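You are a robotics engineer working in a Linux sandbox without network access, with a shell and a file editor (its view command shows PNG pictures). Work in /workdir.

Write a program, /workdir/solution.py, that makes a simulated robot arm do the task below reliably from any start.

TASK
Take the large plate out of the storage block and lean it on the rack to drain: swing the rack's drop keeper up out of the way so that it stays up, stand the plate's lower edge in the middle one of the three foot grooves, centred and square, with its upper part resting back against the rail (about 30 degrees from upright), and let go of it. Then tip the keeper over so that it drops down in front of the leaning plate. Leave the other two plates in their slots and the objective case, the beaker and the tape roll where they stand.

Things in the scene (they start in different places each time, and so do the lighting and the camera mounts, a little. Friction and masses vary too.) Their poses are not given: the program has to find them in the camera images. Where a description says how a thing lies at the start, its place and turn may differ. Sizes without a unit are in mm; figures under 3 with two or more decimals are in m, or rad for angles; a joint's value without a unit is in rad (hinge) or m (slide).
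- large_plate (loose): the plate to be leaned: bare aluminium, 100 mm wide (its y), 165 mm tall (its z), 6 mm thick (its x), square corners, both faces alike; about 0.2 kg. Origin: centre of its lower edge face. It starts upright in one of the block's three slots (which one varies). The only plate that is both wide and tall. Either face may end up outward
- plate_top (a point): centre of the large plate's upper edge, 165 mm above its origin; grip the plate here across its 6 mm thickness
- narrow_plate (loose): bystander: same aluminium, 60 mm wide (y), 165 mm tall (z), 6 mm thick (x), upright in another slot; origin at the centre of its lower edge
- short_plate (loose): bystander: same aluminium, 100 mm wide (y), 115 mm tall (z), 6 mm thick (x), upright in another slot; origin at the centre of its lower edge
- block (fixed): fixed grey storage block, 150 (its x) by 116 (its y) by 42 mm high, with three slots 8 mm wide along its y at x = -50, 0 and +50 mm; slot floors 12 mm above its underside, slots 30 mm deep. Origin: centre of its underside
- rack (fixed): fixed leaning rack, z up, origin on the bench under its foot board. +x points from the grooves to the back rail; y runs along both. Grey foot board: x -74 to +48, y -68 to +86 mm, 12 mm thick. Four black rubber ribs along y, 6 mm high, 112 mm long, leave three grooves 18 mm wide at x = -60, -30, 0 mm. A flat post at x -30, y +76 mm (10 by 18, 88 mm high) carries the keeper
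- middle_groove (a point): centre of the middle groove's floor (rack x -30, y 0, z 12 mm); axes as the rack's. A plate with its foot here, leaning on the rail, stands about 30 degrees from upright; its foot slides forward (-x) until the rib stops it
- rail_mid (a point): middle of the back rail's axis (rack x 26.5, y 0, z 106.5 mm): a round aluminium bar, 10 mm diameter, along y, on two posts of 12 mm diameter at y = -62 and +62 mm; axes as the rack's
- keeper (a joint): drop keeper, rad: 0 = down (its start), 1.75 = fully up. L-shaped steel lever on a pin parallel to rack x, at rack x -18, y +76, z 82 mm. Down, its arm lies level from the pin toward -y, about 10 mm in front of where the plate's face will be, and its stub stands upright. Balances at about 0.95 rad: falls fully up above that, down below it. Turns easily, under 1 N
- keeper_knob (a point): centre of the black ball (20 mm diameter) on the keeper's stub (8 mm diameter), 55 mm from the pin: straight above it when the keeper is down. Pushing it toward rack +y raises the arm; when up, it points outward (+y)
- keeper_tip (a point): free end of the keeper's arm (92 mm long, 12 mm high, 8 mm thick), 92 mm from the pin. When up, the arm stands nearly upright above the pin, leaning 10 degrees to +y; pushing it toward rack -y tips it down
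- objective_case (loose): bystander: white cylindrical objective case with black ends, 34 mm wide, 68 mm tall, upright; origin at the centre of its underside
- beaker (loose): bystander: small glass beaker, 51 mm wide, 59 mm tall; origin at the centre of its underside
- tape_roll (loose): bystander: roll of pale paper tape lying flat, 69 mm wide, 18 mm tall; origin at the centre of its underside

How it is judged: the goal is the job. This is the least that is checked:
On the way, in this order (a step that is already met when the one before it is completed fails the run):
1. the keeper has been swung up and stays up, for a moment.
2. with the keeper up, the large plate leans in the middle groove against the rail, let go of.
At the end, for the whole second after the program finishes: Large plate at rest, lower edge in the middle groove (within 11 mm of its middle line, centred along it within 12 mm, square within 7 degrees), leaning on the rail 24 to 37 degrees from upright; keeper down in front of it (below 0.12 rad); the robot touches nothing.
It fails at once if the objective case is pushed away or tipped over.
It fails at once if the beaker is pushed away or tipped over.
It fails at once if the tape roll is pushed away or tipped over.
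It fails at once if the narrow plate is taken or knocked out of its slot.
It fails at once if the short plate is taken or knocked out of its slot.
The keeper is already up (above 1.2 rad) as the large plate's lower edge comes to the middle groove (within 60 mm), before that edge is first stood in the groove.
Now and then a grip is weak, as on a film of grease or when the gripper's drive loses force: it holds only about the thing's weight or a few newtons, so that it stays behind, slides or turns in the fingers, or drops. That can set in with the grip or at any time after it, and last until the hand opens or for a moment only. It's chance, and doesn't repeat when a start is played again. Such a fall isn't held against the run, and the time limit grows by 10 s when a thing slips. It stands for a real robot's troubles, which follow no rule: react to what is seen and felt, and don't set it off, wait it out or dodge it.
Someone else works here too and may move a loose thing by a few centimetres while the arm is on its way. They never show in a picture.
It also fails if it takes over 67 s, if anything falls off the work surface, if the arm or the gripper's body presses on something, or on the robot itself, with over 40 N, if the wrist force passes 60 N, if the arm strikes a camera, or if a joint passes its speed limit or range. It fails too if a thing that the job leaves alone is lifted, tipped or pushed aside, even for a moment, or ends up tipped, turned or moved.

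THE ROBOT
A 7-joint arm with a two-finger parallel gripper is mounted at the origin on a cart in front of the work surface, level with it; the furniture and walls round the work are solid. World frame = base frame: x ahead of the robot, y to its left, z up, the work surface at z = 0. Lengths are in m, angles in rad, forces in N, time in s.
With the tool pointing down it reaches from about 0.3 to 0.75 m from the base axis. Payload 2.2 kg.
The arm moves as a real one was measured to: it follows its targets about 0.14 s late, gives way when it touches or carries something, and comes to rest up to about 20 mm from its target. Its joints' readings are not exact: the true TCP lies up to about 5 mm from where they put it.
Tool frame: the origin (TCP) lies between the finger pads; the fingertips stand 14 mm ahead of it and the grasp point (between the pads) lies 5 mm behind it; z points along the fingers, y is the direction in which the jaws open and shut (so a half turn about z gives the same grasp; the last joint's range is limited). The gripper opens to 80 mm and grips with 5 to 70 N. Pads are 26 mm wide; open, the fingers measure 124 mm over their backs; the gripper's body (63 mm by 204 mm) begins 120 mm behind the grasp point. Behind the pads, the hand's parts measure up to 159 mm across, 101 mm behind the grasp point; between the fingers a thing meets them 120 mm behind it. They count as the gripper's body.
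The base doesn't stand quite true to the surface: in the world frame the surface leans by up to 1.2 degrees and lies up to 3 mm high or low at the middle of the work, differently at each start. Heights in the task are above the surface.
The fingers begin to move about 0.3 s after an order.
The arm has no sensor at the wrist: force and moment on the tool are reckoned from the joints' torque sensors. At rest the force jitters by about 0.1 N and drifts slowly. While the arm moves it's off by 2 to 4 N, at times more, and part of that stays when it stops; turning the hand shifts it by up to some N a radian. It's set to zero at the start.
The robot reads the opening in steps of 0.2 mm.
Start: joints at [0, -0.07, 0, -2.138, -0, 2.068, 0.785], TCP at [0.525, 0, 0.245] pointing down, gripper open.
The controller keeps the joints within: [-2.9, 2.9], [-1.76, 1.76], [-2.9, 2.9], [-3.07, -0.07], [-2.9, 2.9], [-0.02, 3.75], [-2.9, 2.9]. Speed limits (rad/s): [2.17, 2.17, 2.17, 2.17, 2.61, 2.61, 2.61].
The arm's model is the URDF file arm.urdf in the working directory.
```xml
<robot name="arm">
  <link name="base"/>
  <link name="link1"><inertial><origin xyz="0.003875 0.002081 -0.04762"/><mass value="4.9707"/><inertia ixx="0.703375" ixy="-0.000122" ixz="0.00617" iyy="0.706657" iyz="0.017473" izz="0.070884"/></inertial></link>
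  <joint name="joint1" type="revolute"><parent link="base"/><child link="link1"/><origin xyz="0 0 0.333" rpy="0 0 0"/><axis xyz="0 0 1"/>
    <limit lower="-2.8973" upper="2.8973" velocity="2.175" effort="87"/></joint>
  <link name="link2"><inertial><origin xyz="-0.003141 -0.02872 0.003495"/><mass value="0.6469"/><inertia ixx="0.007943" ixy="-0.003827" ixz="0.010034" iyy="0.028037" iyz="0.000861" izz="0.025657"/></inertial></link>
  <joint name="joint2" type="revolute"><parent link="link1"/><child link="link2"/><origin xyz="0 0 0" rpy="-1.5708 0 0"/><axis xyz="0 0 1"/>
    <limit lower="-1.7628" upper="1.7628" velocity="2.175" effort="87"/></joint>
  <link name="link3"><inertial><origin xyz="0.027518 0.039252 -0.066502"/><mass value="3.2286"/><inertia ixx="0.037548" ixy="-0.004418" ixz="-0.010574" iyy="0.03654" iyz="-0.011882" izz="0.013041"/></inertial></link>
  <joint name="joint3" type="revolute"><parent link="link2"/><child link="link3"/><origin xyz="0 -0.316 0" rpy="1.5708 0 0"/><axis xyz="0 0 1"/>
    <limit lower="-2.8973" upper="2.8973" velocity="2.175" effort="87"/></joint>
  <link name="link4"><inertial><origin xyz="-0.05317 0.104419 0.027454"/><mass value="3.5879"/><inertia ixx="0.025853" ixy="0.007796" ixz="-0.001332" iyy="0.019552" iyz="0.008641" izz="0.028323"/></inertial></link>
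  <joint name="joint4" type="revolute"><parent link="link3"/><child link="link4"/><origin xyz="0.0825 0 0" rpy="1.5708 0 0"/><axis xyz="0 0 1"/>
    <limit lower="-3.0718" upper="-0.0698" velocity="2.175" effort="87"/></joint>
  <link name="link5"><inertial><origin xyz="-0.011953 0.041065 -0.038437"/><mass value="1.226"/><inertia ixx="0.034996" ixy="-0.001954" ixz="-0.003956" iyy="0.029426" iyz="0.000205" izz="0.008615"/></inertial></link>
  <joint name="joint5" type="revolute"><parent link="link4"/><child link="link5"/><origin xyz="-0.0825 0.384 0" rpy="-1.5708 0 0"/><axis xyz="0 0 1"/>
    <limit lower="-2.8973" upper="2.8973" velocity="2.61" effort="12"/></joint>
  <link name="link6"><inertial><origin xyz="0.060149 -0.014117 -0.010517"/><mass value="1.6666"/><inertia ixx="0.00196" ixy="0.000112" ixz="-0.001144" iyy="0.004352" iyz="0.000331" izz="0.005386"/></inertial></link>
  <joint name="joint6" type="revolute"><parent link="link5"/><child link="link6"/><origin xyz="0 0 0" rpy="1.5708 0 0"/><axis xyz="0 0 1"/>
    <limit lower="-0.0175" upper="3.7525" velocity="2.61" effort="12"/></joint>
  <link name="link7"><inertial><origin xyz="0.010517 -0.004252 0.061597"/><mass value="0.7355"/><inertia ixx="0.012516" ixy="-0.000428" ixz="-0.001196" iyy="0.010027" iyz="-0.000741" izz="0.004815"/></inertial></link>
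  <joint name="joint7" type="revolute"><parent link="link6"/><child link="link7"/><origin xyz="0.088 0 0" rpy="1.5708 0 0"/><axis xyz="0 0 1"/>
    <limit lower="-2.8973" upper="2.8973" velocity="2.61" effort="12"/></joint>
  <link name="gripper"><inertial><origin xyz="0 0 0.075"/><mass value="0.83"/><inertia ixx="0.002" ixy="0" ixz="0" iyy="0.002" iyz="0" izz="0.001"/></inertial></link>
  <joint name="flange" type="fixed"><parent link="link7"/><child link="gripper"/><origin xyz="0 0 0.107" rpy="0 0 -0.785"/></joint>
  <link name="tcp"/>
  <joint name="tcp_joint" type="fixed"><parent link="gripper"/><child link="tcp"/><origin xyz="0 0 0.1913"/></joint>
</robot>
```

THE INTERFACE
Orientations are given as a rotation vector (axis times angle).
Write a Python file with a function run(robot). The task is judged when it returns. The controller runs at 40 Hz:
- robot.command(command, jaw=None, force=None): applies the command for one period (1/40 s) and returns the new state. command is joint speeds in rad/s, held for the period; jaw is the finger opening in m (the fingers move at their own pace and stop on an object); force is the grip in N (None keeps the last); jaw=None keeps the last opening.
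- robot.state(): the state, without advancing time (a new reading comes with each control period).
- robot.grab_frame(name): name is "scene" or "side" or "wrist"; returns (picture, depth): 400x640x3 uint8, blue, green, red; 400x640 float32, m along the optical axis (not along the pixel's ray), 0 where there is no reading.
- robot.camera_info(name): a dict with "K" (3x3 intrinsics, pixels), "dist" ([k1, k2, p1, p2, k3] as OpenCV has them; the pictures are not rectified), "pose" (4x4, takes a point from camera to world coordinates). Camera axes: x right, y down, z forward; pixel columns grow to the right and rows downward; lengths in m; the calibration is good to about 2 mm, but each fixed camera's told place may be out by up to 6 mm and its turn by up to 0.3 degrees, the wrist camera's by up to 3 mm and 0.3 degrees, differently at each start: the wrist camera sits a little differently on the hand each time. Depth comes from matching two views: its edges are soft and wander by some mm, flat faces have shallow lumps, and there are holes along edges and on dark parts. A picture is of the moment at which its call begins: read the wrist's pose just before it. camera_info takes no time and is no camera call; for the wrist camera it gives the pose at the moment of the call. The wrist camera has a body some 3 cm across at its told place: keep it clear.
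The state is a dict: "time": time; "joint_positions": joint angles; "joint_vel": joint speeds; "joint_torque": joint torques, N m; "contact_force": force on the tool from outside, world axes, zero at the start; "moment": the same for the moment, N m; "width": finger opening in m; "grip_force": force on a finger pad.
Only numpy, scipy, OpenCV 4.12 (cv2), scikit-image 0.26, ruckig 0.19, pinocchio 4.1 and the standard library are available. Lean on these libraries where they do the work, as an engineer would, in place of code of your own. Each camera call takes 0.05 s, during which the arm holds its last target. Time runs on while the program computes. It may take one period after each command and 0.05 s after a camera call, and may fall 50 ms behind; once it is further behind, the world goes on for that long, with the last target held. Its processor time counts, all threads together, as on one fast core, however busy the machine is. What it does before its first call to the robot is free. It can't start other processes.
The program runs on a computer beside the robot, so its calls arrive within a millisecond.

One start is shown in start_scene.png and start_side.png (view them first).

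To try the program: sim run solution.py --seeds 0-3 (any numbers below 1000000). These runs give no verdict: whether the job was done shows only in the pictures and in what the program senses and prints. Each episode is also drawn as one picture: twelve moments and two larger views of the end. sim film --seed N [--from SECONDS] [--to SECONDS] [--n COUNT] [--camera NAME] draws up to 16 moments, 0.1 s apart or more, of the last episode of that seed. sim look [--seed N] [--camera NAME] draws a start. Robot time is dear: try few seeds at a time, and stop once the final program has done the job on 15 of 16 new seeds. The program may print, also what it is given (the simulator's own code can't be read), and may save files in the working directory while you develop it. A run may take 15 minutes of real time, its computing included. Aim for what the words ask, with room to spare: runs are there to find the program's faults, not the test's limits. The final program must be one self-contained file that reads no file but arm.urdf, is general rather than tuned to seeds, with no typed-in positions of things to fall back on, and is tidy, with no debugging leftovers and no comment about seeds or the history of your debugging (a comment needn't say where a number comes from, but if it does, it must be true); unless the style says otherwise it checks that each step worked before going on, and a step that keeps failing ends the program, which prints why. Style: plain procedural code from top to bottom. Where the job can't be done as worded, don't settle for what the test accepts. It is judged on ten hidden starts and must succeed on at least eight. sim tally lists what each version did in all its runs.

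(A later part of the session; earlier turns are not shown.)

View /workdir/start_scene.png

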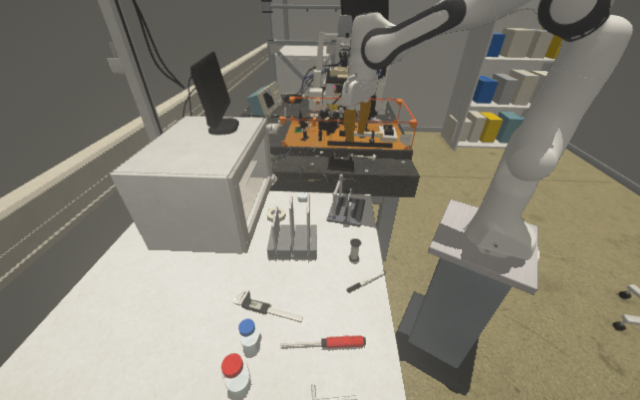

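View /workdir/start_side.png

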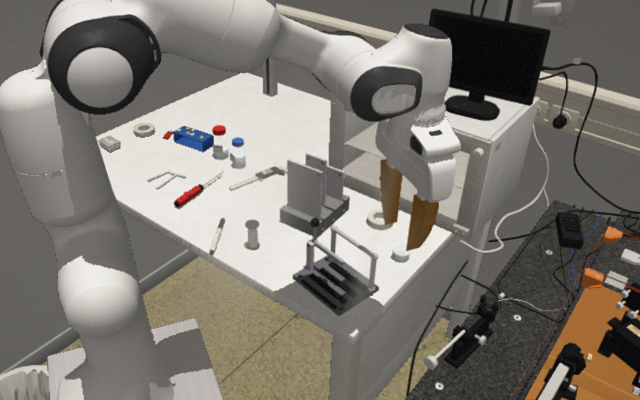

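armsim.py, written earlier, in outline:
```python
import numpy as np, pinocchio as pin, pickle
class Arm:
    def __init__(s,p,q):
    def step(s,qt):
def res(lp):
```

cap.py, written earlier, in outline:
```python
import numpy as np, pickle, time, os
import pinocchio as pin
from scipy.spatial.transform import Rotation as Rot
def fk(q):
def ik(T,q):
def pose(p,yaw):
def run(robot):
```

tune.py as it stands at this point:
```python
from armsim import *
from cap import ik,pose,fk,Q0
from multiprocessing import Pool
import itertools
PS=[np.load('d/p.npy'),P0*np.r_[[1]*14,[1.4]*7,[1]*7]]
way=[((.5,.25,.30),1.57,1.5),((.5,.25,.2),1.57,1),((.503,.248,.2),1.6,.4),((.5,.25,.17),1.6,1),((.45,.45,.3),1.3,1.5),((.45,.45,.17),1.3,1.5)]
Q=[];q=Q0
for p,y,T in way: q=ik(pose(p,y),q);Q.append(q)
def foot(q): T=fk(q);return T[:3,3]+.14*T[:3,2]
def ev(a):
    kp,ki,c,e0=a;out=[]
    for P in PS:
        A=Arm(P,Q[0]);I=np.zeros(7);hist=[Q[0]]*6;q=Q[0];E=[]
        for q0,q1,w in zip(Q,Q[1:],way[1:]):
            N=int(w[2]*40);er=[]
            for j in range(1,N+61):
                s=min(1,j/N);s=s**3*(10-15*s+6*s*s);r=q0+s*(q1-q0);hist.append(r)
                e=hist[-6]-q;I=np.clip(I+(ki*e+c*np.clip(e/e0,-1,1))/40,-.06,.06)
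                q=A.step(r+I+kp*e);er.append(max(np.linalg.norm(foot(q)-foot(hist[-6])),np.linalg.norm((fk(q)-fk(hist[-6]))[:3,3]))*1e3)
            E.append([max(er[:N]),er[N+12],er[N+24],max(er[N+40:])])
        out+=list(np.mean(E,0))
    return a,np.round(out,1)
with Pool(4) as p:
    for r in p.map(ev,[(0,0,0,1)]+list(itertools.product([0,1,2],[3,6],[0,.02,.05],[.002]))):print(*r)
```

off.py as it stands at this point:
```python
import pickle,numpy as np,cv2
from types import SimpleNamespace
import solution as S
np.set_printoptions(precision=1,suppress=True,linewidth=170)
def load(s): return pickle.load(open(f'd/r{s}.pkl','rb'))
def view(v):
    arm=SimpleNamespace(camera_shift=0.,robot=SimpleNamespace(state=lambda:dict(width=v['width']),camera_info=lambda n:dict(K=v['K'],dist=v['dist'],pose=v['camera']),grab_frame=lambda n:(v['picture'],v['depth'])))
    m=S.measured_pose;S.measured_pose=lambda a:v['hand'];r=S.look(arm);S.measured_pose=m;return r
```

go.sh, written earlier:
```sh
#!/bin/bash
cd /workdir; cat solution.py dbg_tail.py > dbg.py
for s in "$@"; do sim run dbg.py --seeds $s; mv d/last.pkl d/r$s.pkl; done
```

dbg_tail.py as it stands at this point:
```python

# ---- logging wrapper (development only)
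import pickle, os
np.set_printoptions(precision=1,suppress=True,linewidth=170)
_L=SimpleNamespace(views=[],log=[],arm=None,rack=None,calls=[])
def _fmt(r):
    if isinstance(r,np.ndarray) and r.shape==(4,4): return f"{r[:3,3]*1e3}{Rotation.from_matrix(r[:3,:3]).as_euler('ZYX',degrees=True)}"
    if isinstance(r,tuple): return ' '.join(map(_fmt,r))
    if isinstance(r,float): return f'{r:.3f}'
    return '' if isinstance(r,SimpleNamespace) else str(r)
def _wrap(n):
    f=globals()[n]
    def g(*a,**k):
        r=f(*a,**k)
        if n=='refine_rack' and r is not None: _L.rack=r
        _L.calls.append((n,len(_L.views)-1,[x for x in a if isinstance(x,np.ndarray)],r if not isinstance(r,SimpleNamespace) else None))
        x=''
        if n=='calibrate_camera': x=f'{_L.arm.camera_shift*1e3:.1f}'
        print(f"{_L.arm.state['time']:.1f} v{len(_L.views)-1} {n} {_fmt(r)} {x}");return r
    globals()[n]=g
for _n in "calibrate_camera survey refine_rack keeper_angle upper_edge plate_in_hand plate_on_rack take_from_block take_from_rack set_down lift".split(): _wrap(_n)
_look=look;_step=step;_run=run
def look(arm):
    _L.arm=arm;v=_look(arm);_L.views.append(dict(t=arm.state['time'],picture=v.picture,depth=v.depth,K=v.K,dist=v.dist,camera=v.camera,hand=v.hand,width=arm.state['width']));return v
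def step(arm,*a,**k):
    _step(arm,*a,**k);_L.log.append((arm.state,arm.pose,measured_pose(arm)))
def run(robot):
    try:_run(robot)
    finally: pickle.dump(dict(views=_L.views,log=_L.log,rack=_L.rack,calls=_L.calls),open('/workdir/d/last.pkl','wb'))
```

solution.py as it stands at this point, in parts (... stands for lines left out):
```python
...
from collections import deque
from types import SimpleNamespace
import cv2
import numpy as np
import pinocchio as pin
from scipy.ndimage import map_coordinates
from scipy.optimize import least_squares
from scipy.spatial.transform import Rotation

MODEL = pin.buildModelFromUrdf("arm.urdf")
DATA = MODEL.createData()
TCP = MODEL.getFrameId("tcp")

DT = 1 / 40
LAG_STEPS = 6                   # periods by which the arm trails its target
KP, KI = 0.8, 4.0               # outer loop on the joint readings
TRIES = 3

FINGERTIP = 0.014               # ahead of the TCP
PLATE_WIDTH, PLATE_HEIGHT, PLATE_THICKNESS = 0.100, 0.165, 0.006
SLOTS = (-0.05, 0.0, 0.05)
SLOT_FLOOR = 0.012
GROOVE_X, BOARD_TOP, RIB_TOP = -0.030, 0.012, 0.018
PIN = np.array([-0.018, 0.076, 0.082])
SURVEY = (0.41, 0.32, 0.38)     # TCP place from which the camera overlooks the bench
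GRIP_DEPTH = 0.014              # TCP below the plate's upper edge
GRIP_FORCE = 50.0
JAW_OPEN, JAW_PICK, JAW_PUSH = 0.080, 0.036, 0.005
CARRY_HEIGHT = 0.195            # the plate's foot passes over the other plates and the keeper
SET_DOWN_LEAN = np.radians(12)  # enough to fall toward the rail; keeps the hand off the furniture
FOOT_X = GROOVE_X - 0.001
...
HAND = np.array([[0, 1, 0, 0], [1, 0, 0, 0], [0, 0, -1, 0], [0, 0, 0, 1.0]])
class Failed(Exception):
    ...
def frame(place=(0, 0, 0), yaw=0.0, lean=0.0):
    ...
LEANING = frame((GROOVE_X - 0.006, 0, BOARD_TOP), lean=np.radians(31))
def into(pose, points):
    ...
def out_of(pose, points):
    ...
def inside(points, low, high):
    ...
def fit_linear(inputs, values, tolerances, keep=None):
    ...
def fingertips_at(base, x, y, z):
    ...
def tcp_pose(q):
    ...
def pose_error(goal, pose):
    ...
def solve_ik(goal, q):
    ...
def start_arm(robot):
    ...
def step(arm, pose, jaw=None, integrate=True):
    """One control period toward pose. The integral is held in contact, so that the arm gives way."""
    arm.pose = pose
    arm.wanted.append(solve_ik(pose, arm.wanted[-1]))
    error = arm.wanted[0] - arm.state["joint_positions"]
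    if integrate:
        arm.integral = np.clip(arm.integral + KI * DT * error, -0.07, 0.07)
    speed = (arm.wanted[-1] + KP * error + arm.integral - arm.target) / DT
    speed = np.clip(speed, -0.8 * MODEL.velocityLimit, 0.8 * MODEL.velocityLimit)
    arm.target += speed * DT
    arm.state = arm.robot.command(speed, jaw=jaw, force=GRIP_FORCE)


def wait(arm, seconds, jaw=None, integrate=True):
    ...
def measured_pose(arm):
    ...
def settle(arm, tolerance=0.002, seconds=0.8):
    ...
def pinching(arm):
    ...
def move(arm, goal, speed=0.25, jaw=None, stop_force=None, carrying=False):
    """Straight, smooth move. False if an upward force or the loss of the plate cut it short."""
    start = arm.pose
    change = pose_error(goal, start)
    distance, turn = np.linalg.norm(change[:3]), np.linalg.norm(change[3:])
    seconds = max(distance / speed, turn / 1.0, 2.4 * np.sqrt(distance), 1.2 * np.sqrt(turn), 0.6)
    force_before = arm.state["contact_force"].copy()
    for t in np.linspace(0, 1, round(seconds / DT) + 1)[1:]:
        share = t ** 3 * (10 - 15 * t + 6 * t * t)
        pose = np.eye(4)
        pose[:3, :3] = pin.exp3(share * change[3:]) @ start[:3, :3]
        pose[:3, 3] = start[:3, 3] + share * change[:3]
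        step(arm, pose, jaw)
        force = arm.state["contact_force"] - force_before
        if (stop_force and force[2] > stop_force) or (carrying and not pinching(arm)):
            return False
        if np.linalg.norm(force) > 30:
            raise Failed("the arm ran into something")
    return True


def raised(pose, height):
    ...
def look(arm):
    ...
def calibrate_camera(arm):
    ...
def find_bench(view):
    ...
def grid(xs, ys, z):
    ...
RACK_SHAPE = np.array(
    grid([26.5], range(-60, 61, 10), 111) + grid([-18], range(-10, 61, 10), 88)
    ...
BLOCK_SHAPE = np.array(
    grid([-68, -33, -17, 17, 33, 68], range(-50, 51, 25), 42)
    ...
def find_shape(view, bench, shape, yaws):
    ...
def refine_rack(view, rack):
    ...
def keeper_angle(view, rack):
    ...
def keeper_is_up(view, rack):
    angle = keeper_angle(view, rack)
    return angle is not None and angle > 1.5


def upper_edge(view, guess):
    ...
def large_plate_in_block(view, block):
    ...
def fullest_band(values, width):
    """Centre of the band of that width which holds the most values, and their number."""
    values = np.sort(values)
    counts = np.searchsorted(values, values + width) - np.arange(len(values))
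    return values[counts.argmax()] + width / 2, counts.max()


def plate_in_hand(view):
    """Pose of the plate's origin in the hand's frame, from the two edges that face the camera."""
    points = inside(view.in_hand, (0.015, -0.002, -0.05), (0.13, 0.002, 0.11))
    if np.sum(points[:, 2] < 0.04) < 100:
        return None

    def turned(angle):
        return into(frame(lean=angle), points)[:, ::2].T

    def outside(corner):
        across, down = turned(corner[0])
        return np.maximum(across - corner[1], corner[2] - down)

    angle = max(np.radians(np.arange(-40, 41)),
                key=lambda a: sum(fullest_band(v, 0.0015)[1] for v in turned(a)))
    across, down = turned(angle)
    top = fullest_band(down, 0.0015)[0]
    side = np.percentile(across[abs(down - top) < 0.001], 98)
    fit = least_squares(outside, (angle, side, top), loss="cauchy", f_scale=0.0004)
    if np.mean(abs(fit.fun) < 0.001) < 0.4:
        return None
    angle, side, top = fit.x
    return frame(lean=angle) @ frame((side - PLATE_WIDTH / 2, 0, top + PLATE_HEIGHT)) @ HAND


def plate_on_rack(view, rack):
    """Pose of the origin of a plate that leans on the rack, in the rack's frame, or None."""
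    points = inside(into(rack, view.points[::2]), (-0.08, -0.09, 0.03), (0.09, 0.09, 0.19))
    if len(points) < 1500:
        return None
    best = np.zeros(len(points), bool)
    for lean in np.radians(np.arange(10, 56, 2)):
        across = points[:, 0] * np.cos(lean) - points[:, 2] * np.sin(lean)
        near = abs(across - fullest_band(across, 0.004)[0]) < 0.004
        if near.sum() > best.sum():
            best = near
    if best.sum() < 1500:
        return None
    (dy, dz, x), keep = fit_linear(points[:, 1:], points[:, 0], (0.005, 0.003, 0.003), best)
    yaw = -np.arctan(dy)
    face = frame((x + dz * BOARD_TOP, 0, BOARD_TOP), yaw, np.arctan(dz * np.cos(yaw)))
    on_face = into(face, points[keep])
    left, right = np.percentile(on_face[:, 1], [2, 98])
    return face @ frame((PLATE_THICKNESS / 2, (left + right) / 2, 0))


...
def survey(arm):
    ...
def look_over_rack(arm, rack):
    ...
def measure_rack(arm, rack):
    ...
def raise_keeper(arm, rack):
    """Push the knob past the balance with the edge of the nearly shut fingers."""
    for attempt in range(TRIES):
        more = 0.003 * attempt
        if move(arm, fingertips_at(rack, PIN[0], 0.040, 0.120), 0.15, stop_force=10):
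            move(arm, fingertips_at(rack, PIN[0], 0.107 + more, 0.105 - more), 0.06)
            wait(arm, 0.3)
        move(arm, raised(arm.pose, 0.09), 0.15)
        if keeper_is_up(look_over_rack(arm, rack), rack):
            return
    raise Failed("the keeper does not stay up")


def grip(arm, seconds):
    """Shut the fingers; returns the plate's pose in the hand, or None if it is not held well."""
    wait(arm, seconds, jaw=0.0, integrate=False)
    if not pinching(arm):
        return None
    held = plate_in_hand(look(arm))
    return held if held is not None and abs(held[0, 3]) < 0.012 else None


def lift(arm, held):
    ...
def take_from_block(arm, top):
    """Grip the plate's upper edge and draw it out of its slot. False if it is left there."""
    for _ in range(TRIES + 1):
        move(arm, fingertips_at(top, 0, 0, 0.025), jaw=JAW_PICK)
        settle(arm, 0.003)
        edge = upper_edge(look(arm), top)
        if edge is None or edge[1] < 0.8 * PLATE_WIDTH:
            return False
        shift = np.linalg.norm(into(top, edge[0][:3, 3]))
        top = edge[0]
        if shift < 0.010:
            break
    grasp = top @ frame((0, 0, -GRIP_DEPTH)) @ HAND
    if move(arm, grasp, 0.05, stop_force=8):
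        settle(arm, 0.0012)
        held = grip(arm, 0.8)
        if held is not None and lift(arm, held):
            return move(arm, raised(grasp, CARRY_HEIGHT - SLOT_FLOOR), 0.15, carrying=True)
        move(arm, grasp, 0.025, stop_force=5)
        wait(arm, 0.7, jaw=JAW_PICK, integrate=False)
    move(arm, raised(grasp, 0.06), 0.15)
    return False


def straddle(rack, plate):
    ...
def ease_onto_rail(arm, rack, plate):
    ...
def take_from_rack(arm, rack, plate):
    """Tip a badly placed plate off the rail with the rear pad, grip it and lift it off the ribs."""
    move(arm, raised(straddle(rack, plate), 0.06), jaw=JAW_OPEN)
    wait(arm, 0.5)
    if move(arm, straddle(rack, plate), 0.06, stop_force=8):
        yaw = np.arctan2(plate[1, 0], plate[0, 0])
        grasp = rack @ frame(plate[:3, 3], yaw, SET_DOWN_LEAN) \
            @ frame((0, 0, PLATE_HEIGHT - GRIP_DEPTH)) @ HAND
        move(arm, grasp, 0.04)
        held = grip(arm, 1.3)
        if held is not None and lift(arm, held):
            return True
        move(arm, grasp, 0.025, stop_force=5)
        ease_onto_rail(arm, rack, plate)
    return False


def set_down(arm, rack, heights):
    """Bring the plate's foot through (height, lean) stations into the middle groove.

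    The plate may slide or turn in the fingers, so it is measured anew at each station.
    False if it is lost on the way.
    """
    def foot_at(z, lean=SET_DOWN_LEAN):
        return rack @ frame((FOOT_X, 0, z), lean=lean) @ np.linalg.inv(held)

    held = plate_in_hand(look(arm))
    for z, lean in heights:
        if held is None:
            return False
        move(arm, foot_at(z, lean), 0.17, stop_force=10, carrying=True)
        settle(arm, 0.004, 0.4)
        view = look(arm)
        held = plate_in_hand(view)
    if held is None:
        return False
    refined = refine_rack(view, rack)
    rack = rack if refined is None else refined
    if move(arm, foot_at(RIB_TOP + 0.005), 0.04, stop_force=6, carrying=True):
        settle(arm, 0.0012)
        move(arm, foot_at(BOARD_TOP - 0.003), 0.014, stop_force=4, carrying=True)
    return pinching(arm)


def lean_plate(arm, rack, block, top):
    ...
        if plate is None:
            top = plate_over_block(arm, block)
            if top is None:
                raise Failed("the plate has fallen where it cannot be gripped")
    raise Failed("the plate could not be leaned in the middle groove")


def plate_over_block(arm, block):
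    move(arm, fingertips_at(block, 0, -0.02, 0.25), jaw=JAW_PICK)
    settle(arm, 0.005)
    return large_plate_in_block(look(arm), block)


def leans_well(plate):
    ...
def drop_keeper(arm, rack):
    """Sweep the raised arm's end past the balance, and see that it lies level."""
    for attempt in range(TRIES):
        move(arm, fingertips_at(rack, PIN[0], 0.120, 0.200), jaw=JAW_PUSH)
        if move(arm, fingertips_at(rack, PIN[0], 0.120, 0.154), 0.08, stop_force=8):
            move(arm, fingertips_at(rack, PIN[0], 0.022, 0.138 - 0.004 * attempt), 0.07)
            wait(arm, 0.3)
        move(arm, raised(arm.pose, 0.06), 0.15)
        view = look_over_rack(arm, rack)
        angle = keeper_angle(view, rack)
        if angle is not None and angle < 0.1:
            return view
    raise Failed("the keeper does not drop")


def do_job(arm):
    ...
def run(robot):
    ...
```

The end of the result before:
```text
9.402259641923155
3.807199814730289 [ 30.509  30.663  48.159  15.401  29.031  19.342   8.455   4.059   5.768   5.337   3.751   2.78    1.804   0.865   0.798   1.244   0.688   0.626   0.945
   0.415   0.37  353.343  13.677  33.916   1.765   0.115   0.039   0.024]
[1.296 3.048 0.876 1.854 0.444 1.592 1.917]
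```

```bash
cd /workdir; cat > tune.py <<'E'
from armsim import *
from cap import ik,pose,fk,Q0
from multiprocessing import Pool
import itertools
P=np.load('d/p.npy')
way=[((.5,.22,.224),1.37,0),((.52,.27,.134),1.37,0),((.53,.335,.12),1.37,20),((.53,.335,.21),1.37,0),((.5,.22,.224),1.37,20),((.45,.45,.215),1.3,20),((.45,.45,.163),1.3,30),((.45,.45,.178),1.3,10),((.45,.45,.345),1.3,0),((.5,.22,.345),1.6,20),((.53,.22,.19),1.6,20),((.53,.22,.17),1.6,30)]
Q=[];q=Q0
for p,y,T in way: q=ik(pose(p,y),q);Q.append(q)
def ev(a):
    kp,ki,lag,ff,k=a
    A=Arm(P,Q[0]);I=np.zeros(7);hist=[Q[0]]*10;q=Q[0];E=[];F=[];n=0
    for q0,q1,w0,w in zip(Q,Q[1:],way,way[1:]):
        N=int(max(.6,k*np.sqrt(np.linalg.norm(np.subtract(w[0],w0[0]))))*40);er=[];n+=N+w[2]
        for j in range(1,N+w[2]+1):
            s=min(1,j/N);s=s**3*(10-15*s+6*s*s);r=q0+s*(q1-q0);hist.append(r)
            e=hist[-lag]-q;I=np.clip(I+ki*e/40,-.07,.07)
            acc=(hist[-1]-2*hist[-2]+hist[-3])*1600
            q=A.step(r+I+kp*e+ff*acc);er.append(np.linalg.norm((fk(q)-fk(hist[-lag+1]))[:3,3])*1e3)
        E.append(max(er))
        if w[2]>=20:F.append(er[-1])
    return a,np.round([np.mean(E),max(E),np.mean(F),n/40],1)
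with Pool(4) as p:
    R=p.map(ev,[(.8,4,6,0,2.4)]+list(itertools.product([.5,1,1.5],[2.5,4],[5,6,7],[0,.006,.012,.018],[3.0])))
print(*R[0])
for r in sorted(R,key=lambda r:r[1][0]+2*r[1][2])[:25]:print(*r)
E
OMP_NUM_THREADS=1 python3 tune.py
```

```text
(0.8, 4, 6, 0, 2.4) [12.2 16.7  3.3 13.2]
(1.5, 2.5, 7, 0.006, 3.0) [ 5.   6.4  1.9 15.1]
(1.5, 4, 7, 0.006, 3.0) [ 4.6  5.8  2.2 15.1]
(1.5, 2.5, 7, 0.012, 3.0) [ 5.   6.7  2.2 15.1]
(1.5, 2.5, 7, 0, 3.0) [ 6.1  7.7  1.8 15.1]
(1.5, 4, 7, 0.012, 3.0) [ 4.7  6.5  2.5 15.1]
(1.5, 4, 7, 0, 3.0) [ 5.8  7.6  2.1 15.1]
(1, 2.5, 7, 0.006, 3.0) [ 5.5  7.2  2.6 15.1]
(1, 4, 7, 0.006, 3.0) [ 5.3  6.8  2.8 15.1]
(1.5, 4, 6, 0.012, 3.0) [ 5.3  7.2  2.8 15.1]
(1.5, 4, 6, 0.006, 3.0) [ 5.9  7.7  2.7 15.1]
(1, 2.5, 7, 0.012, 3.0) [ 5.7  8.   2.9 15.1]
(1.5, 2.5, 7, 0.018, 3.0) [ 6.3  8.9  2.6 15.1]
(1.5, 4, 7, 0.018, 3.0) [ 6.1  9.1  2.7 15.1]
(1, 4, 7, 0, 3.0) [ 6.6  8.6  2.5 15.1]
(1.5, 2.5, 6, 0.012, 3.0) [ 6.   7.7  2.8 15.1]
(1.5, 2.5, 6, 0.006, 3.0) [ 6.4  8.2  2.6 15.1]
(1, 2.5, 7, 0, 3.0) [ 6.8  8.9  2.5 15.1]
(1, 4, 7, 0.012, 3.0) [ 5.6  7.6  3.2 15.1]
(1.5, 4, 6, 0, 3.0) [ 7.4  9.8  2.4 15.1]
(1.5, 4, 6, 0.018, 3.0) [ 6.3  8.6  3.1 15.1]
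(1.5, 2.5, 6, 0.018, 3.0) [ 6.7  8.7  3.  15.1]
(1.5, 2.5, 6, 0, 3.0) [ 7.8 10.1  2.5 15.1]
(1.5, 4, 5, 0.012, 3.0) [ 6.4  8.3  3.3 15.1]
(0.5, 2.5, 7, 0.006, 3.0) [ 6.4  8.9  3.5 15.1]
(1.5, 2.5, 5, 0.012, 3.0) [ 7.1  8.9  3.2 15.1]
```

```bash
cd /workdir; cat > ed.py <<'E'
s=open('solution.py').read()
def rep(a,b):
    global s
    assert s.count(a)==1,a
    s=s.replace(a,b)
def between(a,b,new):
    global s
    i=s.index(a);j=s.index(b,i);s=s[:i]+new+s[j:]
def save(): open('solution.py','w').write(s)
E
python3 - <<'E'
from ed import *
between("LAG_STEPS = 6","TRIES",'''LAG_STEPS = 7                   # the readings are compared with the plan this many periods old
KP, KI, KA = 1.3, 3.5, 0.007    # outer loop on the joint readings; acceleration feed-forward
''')
rep('''    speed = (arm.wanted[-1] + KP * error + arm.integral - arm.target) / DT
''','''    acceleration = np.clip((arm.wanted[-1] - 2 * arm.wanted[-2] + arm.wanted[-3]) / DT ** 2, -3, 3)
    speed = (arm.wanted[-1] + KA * acceleration + KP * error + arm.integral - arm.target) / DT
''')
rep("turn / 1.0, 2.4 * np.sqrt(distance), 1.2 * np.sqrt(turn), 0.6)","turn / 0.9, 3 * np.sqrt(distance), 1.4 * np.sqrt(turn), 0.6)")
rep('''(carrying and not pinching(arm)):
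''','''(carrying and not pinching(arm)):
            arm.pose[:3, 3] = measured_pose(arm)[:3, 3]
''')
rep('''    angle = keeper_angle(view, rack)
    return angle is not None and angle > 1.5''','''    """Past its balance. It stops short of fully up where its knob meets a plate in the block."""
    angle = keeper_angle(view, rack)
    return angle is not None and angle > 1.05''')
rep("0.107 + more, 0.105 - more","0.105 + more, 0.106 - more")
between("def set_down","def plate_over_block",'''def foot_at(rack, held, y, z, lean=SET_DOWN_LEAN):
    """Pose of the hand that puts the held plate's foot over the middle groove."""
    return rack @ frame((FOOT_X, y, z), lean=lean) @ np.linalg.inv(held)


def carry_to_rack(arm, rack):
    """Bring the plate high over the rack, a little to the side away from the keeper."""
    held = plate_in_hand(look(arm))
    return held is not None and move(arm, foot_at(rack, held, -0.012, CARRY_HEIGHT, 0), 0.17,
                                     carrying=True)


def set_down(arm, rack):
    """Stand the plate's foot in the middle groove. False if the plate is lost on the way.

    It may slide or turn in the fingers at any time, so it is measured anew before each move.
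    """
    held = plate_in_hand(look(arm))
    for side in (-0.012, 0, 0):
        if held is None:
            return False
        move(arm, foot_at(rack, held, side, RIB_TOP + 0.02), 0.17, stop_force=10, carrying=True)
        settle(arm, 0.004, 0.3)
        view = look(arm)
        held = plate_in_hand(view)
        if held is None:
            return False
        refined = refine_rack(view, rack)
        rack = rack if refined is None else refined
        if move(arm, foot_at(rack, held, 0, RIB_TOP + 0.005), 0.025, stop_force=6, carrying=True):
            settle(arm, 0.0012)
            move(arm, foot_at(rack, held, 0, BOARD_TOP - 0.004), 0.014, stop_force=4, carrying=True)
        wait(arm, 0.15, integrate=False)
        view = look(arm)
        held = plate_in_hand(view)
        if held is None or not pinching(arm):
            return False
        foot = np.linalg.inv(rack) @ view.hand @ held
        if np.all(abs(foot[:3, 3] - (GROOVE_X, 0, BOARD_TOP)) < (0.008, 0.007, 0.004)):
            return True
    raise Failed("the plate's foot does not go into the middle groove")


def lean_plate(arm, rack, block, top):
    """Take the plate from the block, or from a bad place on the rack, until it leans well."""
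    plate = None
    for _ in range(TRIES + 1):
        if plate is None:
            taken = take_from_block(arm, top) and carry_to_rack(arm, rack)
        else:
            taken = take_from_rack(arm, rack, plate)
        if taken and set_down(arm, rack):
            ease_onto_rail(arm, rack, LEANING)
        else:
            print("The plate is not in the hand; looking for it.")
            wait(arm, 0.6, jaw=JAW_PICK, integrate=False)
            move(arm, raised(arm.pose, 0.06), 0.15)
            top = None if taken else plate_over_block(arm, block)
            if top is not None:
                continue
        view = look_over_rack(arm, rack)
        plate = plate_on_rack(view, rack)
        if plate is None:
            top = plate_over_block(arm, block)
            if top is None:
                raise Failed("the plate has fallen where it cannot be gripped")
        if not keeper_is_up(view, rack):
            look_over_rack(arm, rack)
            raise_keeper(arm, rack)
        if leans_well(plate):
            return
    raise Failed("the plate could not be leaned in the middle groove")


''')
rep('''        move(arm, grasp, 0.025, stop_force=5)
        wait(arm, 0.7, jaw=JAW_PICK, integrate=False)
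    move(arm, raised(grasp, 0.06), 0.15)
''','''        move(arm, grasp, 0.025, stop_force=5)
''')
save()
E
cat >> dbg_tail.py <<'E'
_sd=set_down
def set_down(arm,rack):
    r=_sd(arm,rack)
    h=[c for c in _L.calls if c[0]=='plate_in_hand'][-1][3]
    if h is not None: print('   foot',_fmt(np.linalg.inv(_L.rack)@_L.views[-1]['hand']@h))
    return r
E
sed -i 's/ upper_edge plate_in_hand/ plate_in_hand/' dbg_tail.py
./go.sh 11 10 13 14
```

```text
seed 11: ran (32.71 s, 0.18 s of it while the program computed)
  peaks (forces smoothed over 0.04 s; joint_speed as a share of its limit): {'wrist_N': 5.02, 'joint_speed': 0.68}
  printed:
    0.0 v0 calibrate_camera None -1.2
    2.9 v1 survey [519.  224.   -1.3][-12.   -0.8  -0.3] [495.1 428.   -3.2][-18.   -0.8  -0.2] [540.  410.7 173. ][-18.8  -0.8  -0.2] 
    5.6 v2 refine_rack [520.9 219.5  -1.4][-11.7  -0.8  -0.3] 
    10.1 v3 keeper_angle 1.231 
    14.6 v5 plate_in_hand [  2.5   0.  150.8][  90.     0.  -179.3] 
    15.4 v6 plate_in_hand [  1.8   0.  150.5][  90.     0.  -179.6] 
    15.4 v6 lift True 
    16.6 v6 take_from_block True 
    16.6 v7 plate_in_hand [  2.3   0.  150.7][  90.     0.  -179.5] 
    18.0 v8 plate_in_hand [  2.5   0.  150.7][  90.     0.  -179.5] 
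    19.6 v9 plate_in_hand [  2.1   0.  150.7][  90.     0.  -179.5] 
    19.6 v9 refine_rack [520.5 219.2  -1.6][-11.5  -0.8  -0.3] 
    21.7 v10 plate_in_hand [  2.4   0.  150.5][  90.     0.  -179.5] 
    21.7 v10 set_down True 
       foot [-29.9   1.4  12.2][-0.1 12.   0.2]
    25.8 v11 plate_on_rack [-38.5   2.3  10.5][ 0.2 30.   0. ] 
    25.8 v11 keeper_angle 1.741 
    31.3 v12 keeper_angle -0.020 
    31.3 v12 plate_on_rack [-38.4   2.3  10.5][ 0.2 30.   0. ] 
    Done: the plate leans in the middle groove and the keeper is down.
seed 11 drawn, picture: /workdir/pics/film_19_11.png
1 run
seed 10: ran (33.53 s, 0.18 s of it while the program computed)
  peaks (forces smoothed over 0.04 s; joint_speed as a share of its limit): {'wrist_N': 4.85, 'joint_speed': 0.77}
  printed:
    0.0 v0 calibrate_camera None 1.4
    2.9 v1 survey [522.8 160.3  -3.9][-6.   0.6  0.7] [453.8 340.2  -1. ][12.   0.3  0.8] [404.3 331.  175.6][10.   0.3  0.8] 
    5.7 v2 refine_rack [520.1 153.5  -3. ][-6.3  0.6  0.7] 
    10.2 v3 keeper_angle 1.752 
    14.6 v5 plate_in_hand [ -0.4   0.  150. ][  90.     0.  -179.8] 
    15.4 v6 plate_in_hand [ -0.1   0.  150.2][  90.     0.  -179.6] 
    15.4 v6 lift True 
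    16.7 v6 take_from_block True 
    16.7 v7 plate_in_hand [ -0.7   0.  150. ][  90.     0.  -179.9] 
    18.1 v8 plate_in_hand [ -1.    0.  149.9][  90.     0.  -179.9] 
    19.9 v9 plate_in_hand [  0.2   0.  150.2][  90.     0.  -179.6] 
    19.9 v9 refine_rack [519.5 153.2  -2.7][-6.3  0.6  0.7] 
    22.4 v10 plate_in_hand [  0.7   0.  150.1][  90.     0.  -179.4] 
    22.4 v10 set_down True 
       foot [-28.9   1.6  13.2][-0.  11.9  0.3]
    26.5 v11 plate_on_rack [-38.5   1.8  10.5][-0.2 30.3  0. ] 
    26.5 v11 keeper_angle 1.747 
    32.1 v12 keeper_angle -0.009 
    32.1 v12 plate_on_rack [-38.9   1.6  10.5][-0.1 30.4  0. ] 
    Done: the plate leans in the middle groove and the keeper is down.
seed 10 drawn, picture: /workdir/pics/film_20_10.png
1 run
seed 13: ran (34.32 s, 0.19 s of it while the program computed)
  peaks (forces smoothed over 0.04 s; joint_speed as a share of its limit): {'wrist_N': 4.27, 'joint_speed': 0.78}
  printed:
    0.0 v0 calibrate_camera None -1.8
    2.9 v1 survey [522.5 151.2   0.4][-3.   0.2  0.3] [435.5 448.2   2.4][-15.    0.3   0.3] [441.4 442.2 177.9][-18.2   0.3   0.3] 
    5.7 v2 refine_rack [519.2 153.7   0.3][-1.5  0.2  0.3] 
    10.3 v3 keeper_angle 1.732 
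    15.0 v5 plate_in_hand [  1.7   0.  150.4][  90.     0.  -179.4] 
    15.8 v6 plate_in_hand [  1.6   0.  150.4][  90.     0.  -179.5] 
    15.8 v6 lift True 
    17.1 v6 take_from_block True 
    17.1 v7 plate_in_hand [  1.7   0.  150.3][  90.     0.  -179.4] 
    18.9 v8 plate_in_hand [  1.2   0.  150.3][  90.     0.  -179.6] 
    20.7 v9 plate_in_hand [  2.1   0.  150.4][  90.     0.  -179.3] 
    20.7 v9 refine_rack [519.4 153.2   0.2][-1.5  0.2  0.3] 
    23.2 v10 plate_in_hand [  3.2   0.  150.5][  90.     0.  -178.9] 
    23.2 v10 set_down True 
       foot [-29.3   1.6  12.5][-0.  11.9  0.4]
    27.3 v11 plate_on_rack [-37.9   1.3  10.5][ 0.  30.1 -0. ] 
    27.3 v11 keeper_angle 1.734 
    32.9 v12 keeper_angle -0.016 
    32.9 v12 plate_on_rack [-38.1   1.5  10.5][-0.2 30.2  0. ] 
    Done: the plate leans in the middle groove and the keeper is down.
seed 13 drawn, picture: /workdir/pics/film_21_13.png
1 run
seed 14: ran (32.72 s, 0.09 s of it while the program computed)
  peaks (forces smoothed over 0.04 s; joint_speed as a share of its limit): {'wrist_N': 4.22, 'joint_speed': 0.77}
  printed:
    0.0 v0 calibrate_camera None -1.1
    2.9 v1 survey [585.1 184.5   2.5][27.  -0.7 -0.5] [564.1 361.5   1.8][18.  -0.8 -0.4] [508.3 344.2 176.8][20.1 -0.8 -0.4] 
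    6.2 v2 refine_rack [583.8 176.3   2.8][24.2 -0.8 -0.5] 
    10.7 v3 keeper_angle 1.739 
    15.1 v5 plate_in_hand [ -0.4   0.  149.6][  90.     0.  -179.9] 
    15.9 v6 plate_in_hand [ -0.3   0.  149.6][  90.     0.  -179.8] 
    15.9 v6 lift True 
    17.2 v6 take_from_block True 
    17.2 v7 plate_in_hand [ -0.9   0.  149.5][ 90.    0.  179.9] 
    18.6 v8 plate_in_hand [  0.4   0.  149.9][  90.     0.  -179.6] 
    20.1 v9 plate_in_hand [  0.4   0.  149.8][  90.     0.  -179.8] 
    20.1 v9 refine_rack [583.5 176.1   3. ][24.2 -0.8 -0.5] 
    22.0 v10 plate_in_hand [ -0.    0.  149.7][  90.     0.  -179.7] 
    22.0 v10 set_down True 
       foot [-29.8  -0.1  12.8][ 0.  11.9  0. ]
    26.2 v11 plate_on_rack [-38.7   1.1  10.5][-0.1 30.4 -0. ] 
    26.2 v11 keeper_angle 1.746 
    31.4 v12 keeper_angle -0.010 
    31.4 v12 plate_on_rack [-38.9   0.9  10.5][-0.1 30.5  0. ] 
    Done: the plate leans in the middle groove and the keeper is down.
seed 14 drawn, picture: /workdir/pics/film_22_14.png
1 run
```

```bash
cd /workdir; python3 - <<'E'
from ed import *
rep("return face @ frame((PLATE_THICKNESS / 2, (left + right) / 2, 0))","return face @ frame((PLATE_THICKNESS / 2, (left + right) / 2, PLATE_THICKNESS * dz))")
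save()
E
./go.sh 15 16 17 18 19 20 > d/out.txt; grep -v -e survey -e refine -e calib -e printed -e '1 run' d/out.txt | awk '/plate_in_hand/{gsub(/plate_in_hand/,"");printf "%s |",$0;next}{print}' | tr -s ' '
```

```text
seed 15: ran (32.98 s, 0.11 s of it while the program computed)
 peaks (forces smoothed over 0.04 s; joint_speed as a share of its limit): {'wrist_N': 3.54, 'joint_speed': 0.73}
 10.1 v3 keeper_angle 1.748 
 14.6 v5 [ 0.7 0. 150.8][ 90. 0. 179.9] | 15.4 v6 [ 1.3 0. 150.9][ 90. 0. -180.] | 15.4 v6 lift True 
 16.7 v6 take_from_block True 
 16.7 v7 [ 1.2 0. 151. ][ 90. 0. -179.8] | 18.1 v8 [ 0.8 0. 150.9][ 90. 0. 179.9] | 19.9 v9 [ 0.4 0. 150.9][ 90. 0. 179.7] | 22.0 v10 [ 1.2 0. 151.1][ 90. 0. -179.9] | 22.0 v10 set_down True 
 foot [-29.6 1.8 12. ][-0. 11.9 0.4]
 26.1 v11 plate_on_rack [-36.1 3.1 13.5][-0.3 29.8 -0. ] 
 26.1 v11 keeper_angle 1.746 
 31.6 v12 keeper_angle -0.013 
 31.6 v12 plate_on_rack [-36.5 2.7 13.5][-0.2 30. 0. ] 
 Done: the plate leans in the middle groove and the keeper is down.
seed 15 drawn, picture: /workdir/pics/film_23_15.png
seed 16: ran (33.5 s, 0.1 s of it while the program computed)
 peaks (forces smoothed over 0.04 s; joint_speed as a share of its limit): {'wrist_N': 4.48, 'joint_speed': 0.77}
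 10.3 v3 keeper_angle 1.739 
 14.8 v5 [ -1.5 0. 149.8][ 90. 0. 179.6] | 15.6 v6 [ 0.2 0. 150.3][ 90. 0. -179.6] | 15.6 v6 lift True 
 16.8 v6 take_from_block True 
 16.8 v7 [ -1.2 0. 149.9][ 90. 0. 179.8] | 18.2 v8 [ -1.5 0. 149.8][ 90. 0. 179.6] | 20.0 v9 [ -1. 0. 149.9][ 90. 0. 179.8] | 22.4 v10 [ -2. 0. 149.8][ 90. 0. 179.4] | 22.4 v10 set_down True 
 foot [-29. 0.7 13.7][-0.1 11.9 -0.4]
 26.5 v11 plate_on_rack [-36.5 2.7 13.5][ 0.1 30.1 0. ] 
 26.5 v11 keeper_angle 1.740 
 32.1 v12 keeper_angle -0.011 
 32.1 v12 plate_on_rack [-36.5 2.7 13.5][ 0.2 30.1 0. ] 
 Done: the plate leans in the middle groove and the keeper is down.
seed 16 drawn, picture: /workdir/pics/film_24_16.png
seed 17: ran (34.35 s, 0.12 s of it while the program computed)
 peaks (forces smoothed over 0.04 s; joint_speed as a share of its limit): {'wrist_N': 4.47, 'joint_speed': 0.8}
 10.3 v3 keeper_angle 1.735 
 15.1 v5 [ -0.2 0. 150.3][ 90. 0. 179.9] | 15.9 v6 [ 0.3 0. 150.5][ 90. 0. -179.9] | 15.9 v6 lift True 
 17.2 v6 take_from_block True 
 17.2 v7 [ -0.1 0. 150.5][ 90. 0. 179.9] | 19.1 v8 [ 0.1 0. 150.3][ 90. 0. -180.] | 20.9 v9 [ -0.1 0. 150.3][ 90. 0. 180.] | 23.3 v10 [ 1. 0. 150.6][ 90. 0. -179.5] | 23.3 v10 set_down True 
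 foot [-29.1 2. 12.5][-0. 11.9 0.5]
 27.4 v11 plate_on_rack [-36.3 2. 13.5][-0.1 30. 0. ] 
 27.4 v11 keeper_angle 1.737 
 33.0 v12 keeper_angle -0.014 
 33.0 v12 plate_on_rack [-36.7 2.2 13.5][-0.3 30.2 0. ] 
 Done: the plate leans in the middle groove and the keeper is down.
seed 17 drawn, picture: /workdir/pics/film_25_17.png
seed 18: ran (32.92 s, 0.17 s of it while the program computed)
 peaks (forces smoothed over 0.04 s; joint_speed as a share of its limit): {'wrist_N': 4.64, 'joint_speed': 0.59}
 9.4 v3 keeper_angle 1.742 
 13.8 v5 [ -0.6 0. 150.5][ 90. 0. -179.9] | 14.6 v6 [ -0.9 0. 150.4][ 90. 0. 179.9] | 14.6 v6 lift True 
 15.9 v6 take_from_block True 
 15.9 v7 [ -0.5 0. 150.6][ 90. 0. -180.] | 17.3 v8 [ -0.7 0. 150.4][ 90. 0. 180.] | 19.1 v9 [ -0.3 0. 150.5][ 90. 0. -179.8] | 21.9 v10 [ -1.6 0. 150.2][ 90. 0. 179.6] | 21.9 v10 set_down True 
 foot [-30. -1. 12.9][-0.2 11.9 -0.5]
 26.0 v11 plate_on_rack [-36.7 1.2 13.5][ 0.1 30.3 0. ] 
 26.0 v11 keeper_angle 1.738 
 31.5 v12 keeper_angle -0.014 
 31.5 v12 plate_on_rack [-37.2 1.2 13.5][ 0. 30.4 -0. ] 
 Done: the plate leans in the middle groove and the keeper is down.
seed 18 drawn, picture: /workdir/pics/film_26_18.png
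seed 19: ran (34.03 s, 0.18 s of it while the program computed)
 peaks (forces smoothed over 0.04 s; joint_speed as a share of its limit): {'wrist_N': 5.5, 'joint_speed': 0.75}
 10.1 v3 keeper_angle 1.731 
 14.8 v5 [ 1. 0. 150.6][ 90. 0. -179.4] | 15.6 v6 [ 0.3 0. 150.4][ 90. 0. -179.8] | 15.6 v6 lift True 
 16.9 v6 take_from_block True 
 16.9 v7 [ 0.9 0. 150.4][ 90. 0. -179.6] | 18.5 v8 [ 0.5 0. 150.5][ 90. 0. -179.7] | 20.3 v9 [ 0.8 0. 150.5][ 90. 0. -179.6] | 23.0 v10 [ 0.6 0. 150.3][ 90. 0. -179.7] | 23.0 v10 set_down True 
 foot [-29.3 0.5 12.7][-0.1 11.9 -0.1]
 27.1 v11 plate_on_rack [-36.6 1.1 13.5][-0.1 30.4 0. ] 
 27.1 v11 keeper_angle 1.728 
 32.6 v12 keeper_angle -0.016 
 32.6 v12 plate_on_rack [-36.8 1.2 13.5][-0.1 30.5 0. ] 
 Done: the plate leans in the middle groove and the keeper is down.
seed 19 drawn, picture: /workdir/pics/film_27_19.png
seed 20: ran (35.22 s, 0.17 s of it while the program computed)
 peaks (forces smoothed over 0.04 s; joint_speed as a share of its limit): {'wrist_N': 4.4, 'joint_speed': 0.72}
 10.4 v3 keeper_angle 1.755 
 16.0 v5 [ -0.7 0. 152.5][ 90. 0. 179.9] | 16.8 v6 [ -2.1 0. 152.2][ 90. 0. 179.5] | 16.8 v6 lift True 
 18.0 v6 take_from_block True 
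 18.0 v7 [ -1.5 0. 152.5][ 90. 0. 179.8] | 19.9 v8 [ -1.8 0. 152.2][ 90. 0. 179.6] | 21.6 v9 [ -1.2 0. 152.4][ 90. 0. 179.8] | 24.1 v10 [ -1.7 0. 152.3][ 90. 0. 179.6] | 24.1 v10 set_down True 
 foot [-29. 0.6 12.9][-0. 11.9 -0.2]
 28.2 v11 plate_on_rack [-37.3 2. 13.5][-0.3 30.2 0. ] 
 28.2 v11 keeper_angle 1.749 
 33.8 v12 keeper_angle -0.010 
 33.8 v12 plate_on_rack [-37.6 1.9 13.5][-0.2 30.3 0. ] 
 Done: the plate leans in the middle groove and the keeper is down.
seed 20 drawn, picture: /workdir/pics/film_28_20.png
```

```bash
cd /workdir; python3 - <<'E'
from off import *
for sd in (5,9,10,11,13,14,15,16,17,18,19,20):
    o=load(sd);L=o['log'];g=np.array([[s['time'],s['grip_force'],s['width']] for s,_,_ in L])
    i=np.nonzero(g[:,1]>20)[0];h=g[i[0]+4:i[-1]-4]
    top=[c for c in o['calls'] if c[0]=='survey'][0][3][2];e=S.upper_edge(view(o['views'][4]),top)
    print(sd,h[:,1].min().round(1),(h[:,2].max()*1e3).round(1),S.into(top,e[0][:3,3])*1e3,round(e[1],3))
E
cat > inj_a.py <<'E'
_fa=foot_at;_n=[0];_sd2=set_down
def set_down(arm,rack):
    _n[0]+=1
    if _n[0]==1:
        global refine_rack
        r=refine_rack;refine_rack=lambda v,k:None
        ok=_sd(arm,rack@frame((DX,DY,0)));refine_rack=r
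        return ok
    return _sd2(arm,rack)
_e=ease_onto_rail
def ease_onto_rail(arm,rack,plate):
    _e(arm,rack,plate if _n[0]!=1 else frame((DX-.006+GROOVE_X,DY,BOARD_TOP),lean=np.radians(42 if DX<0 else 31)))
E
cat > inj.sh <<'E'
#!/bin/bash
cd /workdir; (cat solution.py dbg_tail.py; echo "$3"; cat $2) > dbg.py
sim run dbg.py --seeds $1 | grep -v -e survey -e refine -e calib -e printed -e '1 run' | awk '/plate_in_hand/{gsub(/plate_in_hand/,"");printf "%s |",$0;next}{print}' | tr -s ' '; mv d/last.pkl d/r$1.pkl
E
chmod +x inj.sh
cat > inj_b.py <<'E'
_run2=run
def run(robot):
    t=[None]
    def command(c,jaw=None,force=None):
        s=robot.state()
        if t[0] is None and s['grip_force']>20: t[0]=s['time']
        if t[0] is not None and T0<s['time']-t[0]<T0+DUR: jaw=0.0075
        elif t[0] is not None and T0+DUR<=s['time']-t[0]<T0+DUR+.06 and jaw is None: jaw=0.
        return robot.command(c,jaw=jaw,force=force)
    _run2(SimpleNamespace(command=command,state=robot.state,camera_info=robot.camera_info,grab_frame=robot.grab_frame))
E
./inj.sh 14 inj_a.py "DX,DY=-0.03,0"; ./inj.sh 15 inj_b.py "T0,DUR=0.3,0.8";  ./inj.sh 16 inj_b.py "T0,DUR=4.6,0.4"
```

```text
5 50.0 3.9 [-2.9  2.4  1.1] 0.098
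9 50.0 3.9 [-0.1  2.4  0.7] 0.097
10 50.0 3.9 [ 0.5 -3.   2. ] 0.098
11 50.0 3.9 [ 3.2 -2.4  1.4] 0.097
13 50.0 3.9 [-2.  -0.5  2.1] 0.099
14 50.0 3.9 [ 0.1 -1.   1.2] 0.097
15 50.0 3.9 [-0.5 -0.7  1.3] 0.098
16 50.0 3.9 [ 1.3 -1.4  1.8] 0.099
17 50.0 3.9 [-0.6  2.8  1.1] 0.098
18 50.0 3.9 [0.2 0.3 1.7] 0.098
19 50.0 3.9 [-0.6  0.2  1.3] 0.098
20 50.0 3.9 [ 1.3 -4.5  1. ] 0.097
seed 14: ran (62.06 s, 0.21 s of it while the program computed)
 peaks (forces smoothed over 0.04 s; joint_speed as a share of its limit): {'wrist_N': 4.08, 'joint_speed': 0.77}
 10.8 v3 keeper_angle 1.742 
 15.2 v5 [ 1.1 0. 149.8][ 90. 0. -179.7] | 16.0 v6 [ -1.1 0. 167.2][ 90. 0. 179.8] | 16.0 v6 lift False 
 16.7 v6 take_from_block False 
 The plate is not in the hand; looking for it.
 22.5 v9 [ -1.3 0. 150.1][ 90. 0. 180.] | 23.3 v10 [ -1.6 0. 167.1][ 90. 0. 179.8] | 23.3 v10 lift False 
 23.9 v10 take_from_block False 
 The plate is not in the hand; looking for it.
 29.6 v13 [ -1.3 0. 150. ][ 90. 0. 180.] | 30.4 v14 [ -1.1 0. 150. ][ 90. 0. -180.] | 30.4 v14 lift True 
 31.7 v14 take_from_block True 
 31.7 v15 [ -0.6 0. 150.1][ 90. 0. -179.7] | 33.1 v16 [ -2.2 0. 149.7][ 90. 0. 179.6] | 34.5 v17 [ -1.4 0. 149.8][ 90. 0. 179.9] | 36.5 v18 [ -1.2 0. 150.1][ 90. 0. -179.9] | 36.5 v18 set_down True 
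 41.9 v19 plate_on_rack [-67.9 1. 14. ][-0.3 42.3 0. ] 
 41.9 v19 keeper_angle 1.726 
 47.1 v20 [ 0.3 0. 151.3][ 90. 0. -179.5] | 47.9 v21 [ -1.3 0. 151. ][ 90. 0. 179.8] | 47.9 v21 lift True 
 47.9 v21 take_from_rack True 
 48.0 v22 [ -1.2 0. 151.1][ 90. 0. 179.9] | 49.1 v23 [ -1.3 0. 151. ][ 90. 0. 179.9] | 51.1 v24 [ -1.3 0. 150.9][ 90. 0. 179.7] | 51.1 v24 set_down True 
 foot [-31.5 -0.5 12.8][ 0.1 11.8 -0.3]
 55.4 v25 plate_on_rack [-36.8 0.8 13.5][-0. 30.4 -0. ] 
 55.4 v25 keeper_angle 1.747 
 60.6 v26 keeper_angle -0.012 
 60.6 v26 plate_on_rack [-37.3 0.6 13.5][-0. 30.6 0. ] 
 Done: the plate leans in the middle groove and the keeper is down.
seed 14 drawn, picture: /workdir/pics/film_29_14.png
seed 15: ran (40.21 s, 0.11 s of it while the program computed)
 peaks (forces smoothed over 0.04 s; joint_speed as a share of its limit): {'wrist_N': 7.74, 'joint_speed': 0.73}
 10.1 v3 keeper_angle 1.748 
 14.6 v5 [ 0.3 0. 150.8][ 90. 0. 179.8] | 15.4 v6 [ -1.1 0. 168.9][ 90. 0. 179.6] | 15.4 v6 lift False 
 15.9 v6 take_from_block False 
 The plate is not in the hand; looking for it.
 21.3 v9 [ -1. 0. 150.8][ 90. 0. 179.8] | 22.1 v10 [ -1.5 0. 150.8][ 90. 0. 179.5] | 22.1 v10 lift True 
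 23.4 v10 take_from_block True 
 23.4 v11 [ -1.7 0. 150.7][ 90. 0. 179.4] | 24.8 v12 [ -1.5 0. 150.7][ 90. 0. 179.5] | 26.6 v13 [ -0.5 0. 151. ][ 90. 0. 179.9] | 29.3 v14 [ -1. 0. 150.8][ 90. 0. 179.7] | 29.3 v14 set_down True 
 foot [-29.8 0.3 11.7][-0.1 12. -0.2]
 33.3 v15 plate_on_rack [-36.3 1.6 13.5][-0.3 29.9 -0. ] 
 33.3 v15 keeper_angle 1.747 
 38.9 v16 keeper_angle -0.014 
 38.9 v16 plate_on_rack [-36.5 1.2 13.5][-0.1 30. 0. ] 
 Done: the plate leans in the middle groove and the keeper is down.
seed 15 drawn, picture: /workdir/pics/film_30_15.png
seed 16: ran (41.68 s, 0.15 s of it while the program computed)
 peaks (forces smoothed over 0.04 s; joint_speed as a share of its limit): {'wrist_N': 3.34, 'joint_speed': 0.77}
 10.3 v3 keeper_angle 1.739 
 14.7 v5 [ -1.1 0. 150. ][ 90. 0. 179.8] | 15.5 v6 [ -1.7 0. 149.9][ 90. 0. 179.5] | 15.5 v6 lift True 
 16.8 v6 take_from_block True 
 16.8 v7 [ -1.8 0. 149.9][ 90. 0. 179.5] | 18.2 v8 [ -0.2 0. 150.3][ 90. 0. -179.8] | 20.0 v9 None | 20.0 v9 set_down False 
 The plate is not in the hand; looking for it.
 22.5 v10 plate_on_rack [-35.3 -12.5 13.4][-1.9 28.7 0. ] 
 22.5 v10 keeper_angle 1.741 
 26.7 v11 [ -1.4 0. 148.7][ 90. 0. 179.5] | 27.5 v12 [ -1.5 0. 148.6][ 90. 0. 179.4] | 27.5 v12 lift True 
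 27.5 v12 take_from_rack True 
 27.6 v13 [ -0.7 0. 148.9][ 90. 0. 179.7] | 28.4 v14 [ -1.1 0. 148.7][ 90. 0. 179.5] | 30.5 v15 [ -2.6 0. 148.4][ 90. 0. 179.] | 30.5 v15 set_down True 
 foot [-30.9 -0.2 13.6][ 0. 11.8 -0.5]
 34.6 v16 plate_on_rack [-36.4 2.1 13.5][-0. 30. -0.] 
 34.6 v16 keeper_angle 1.740 
 40.3 v17 keeper_angle -0.011 
 40.3 v17 plate_on_rack [-36.6 1.9 13.5][ 0.2 30.1 0. ] 
 Done: the plate leans in the middle groove and the keeper is down.
seed 16 drawn, picture: /workdir/pics/film_31_16.png
```

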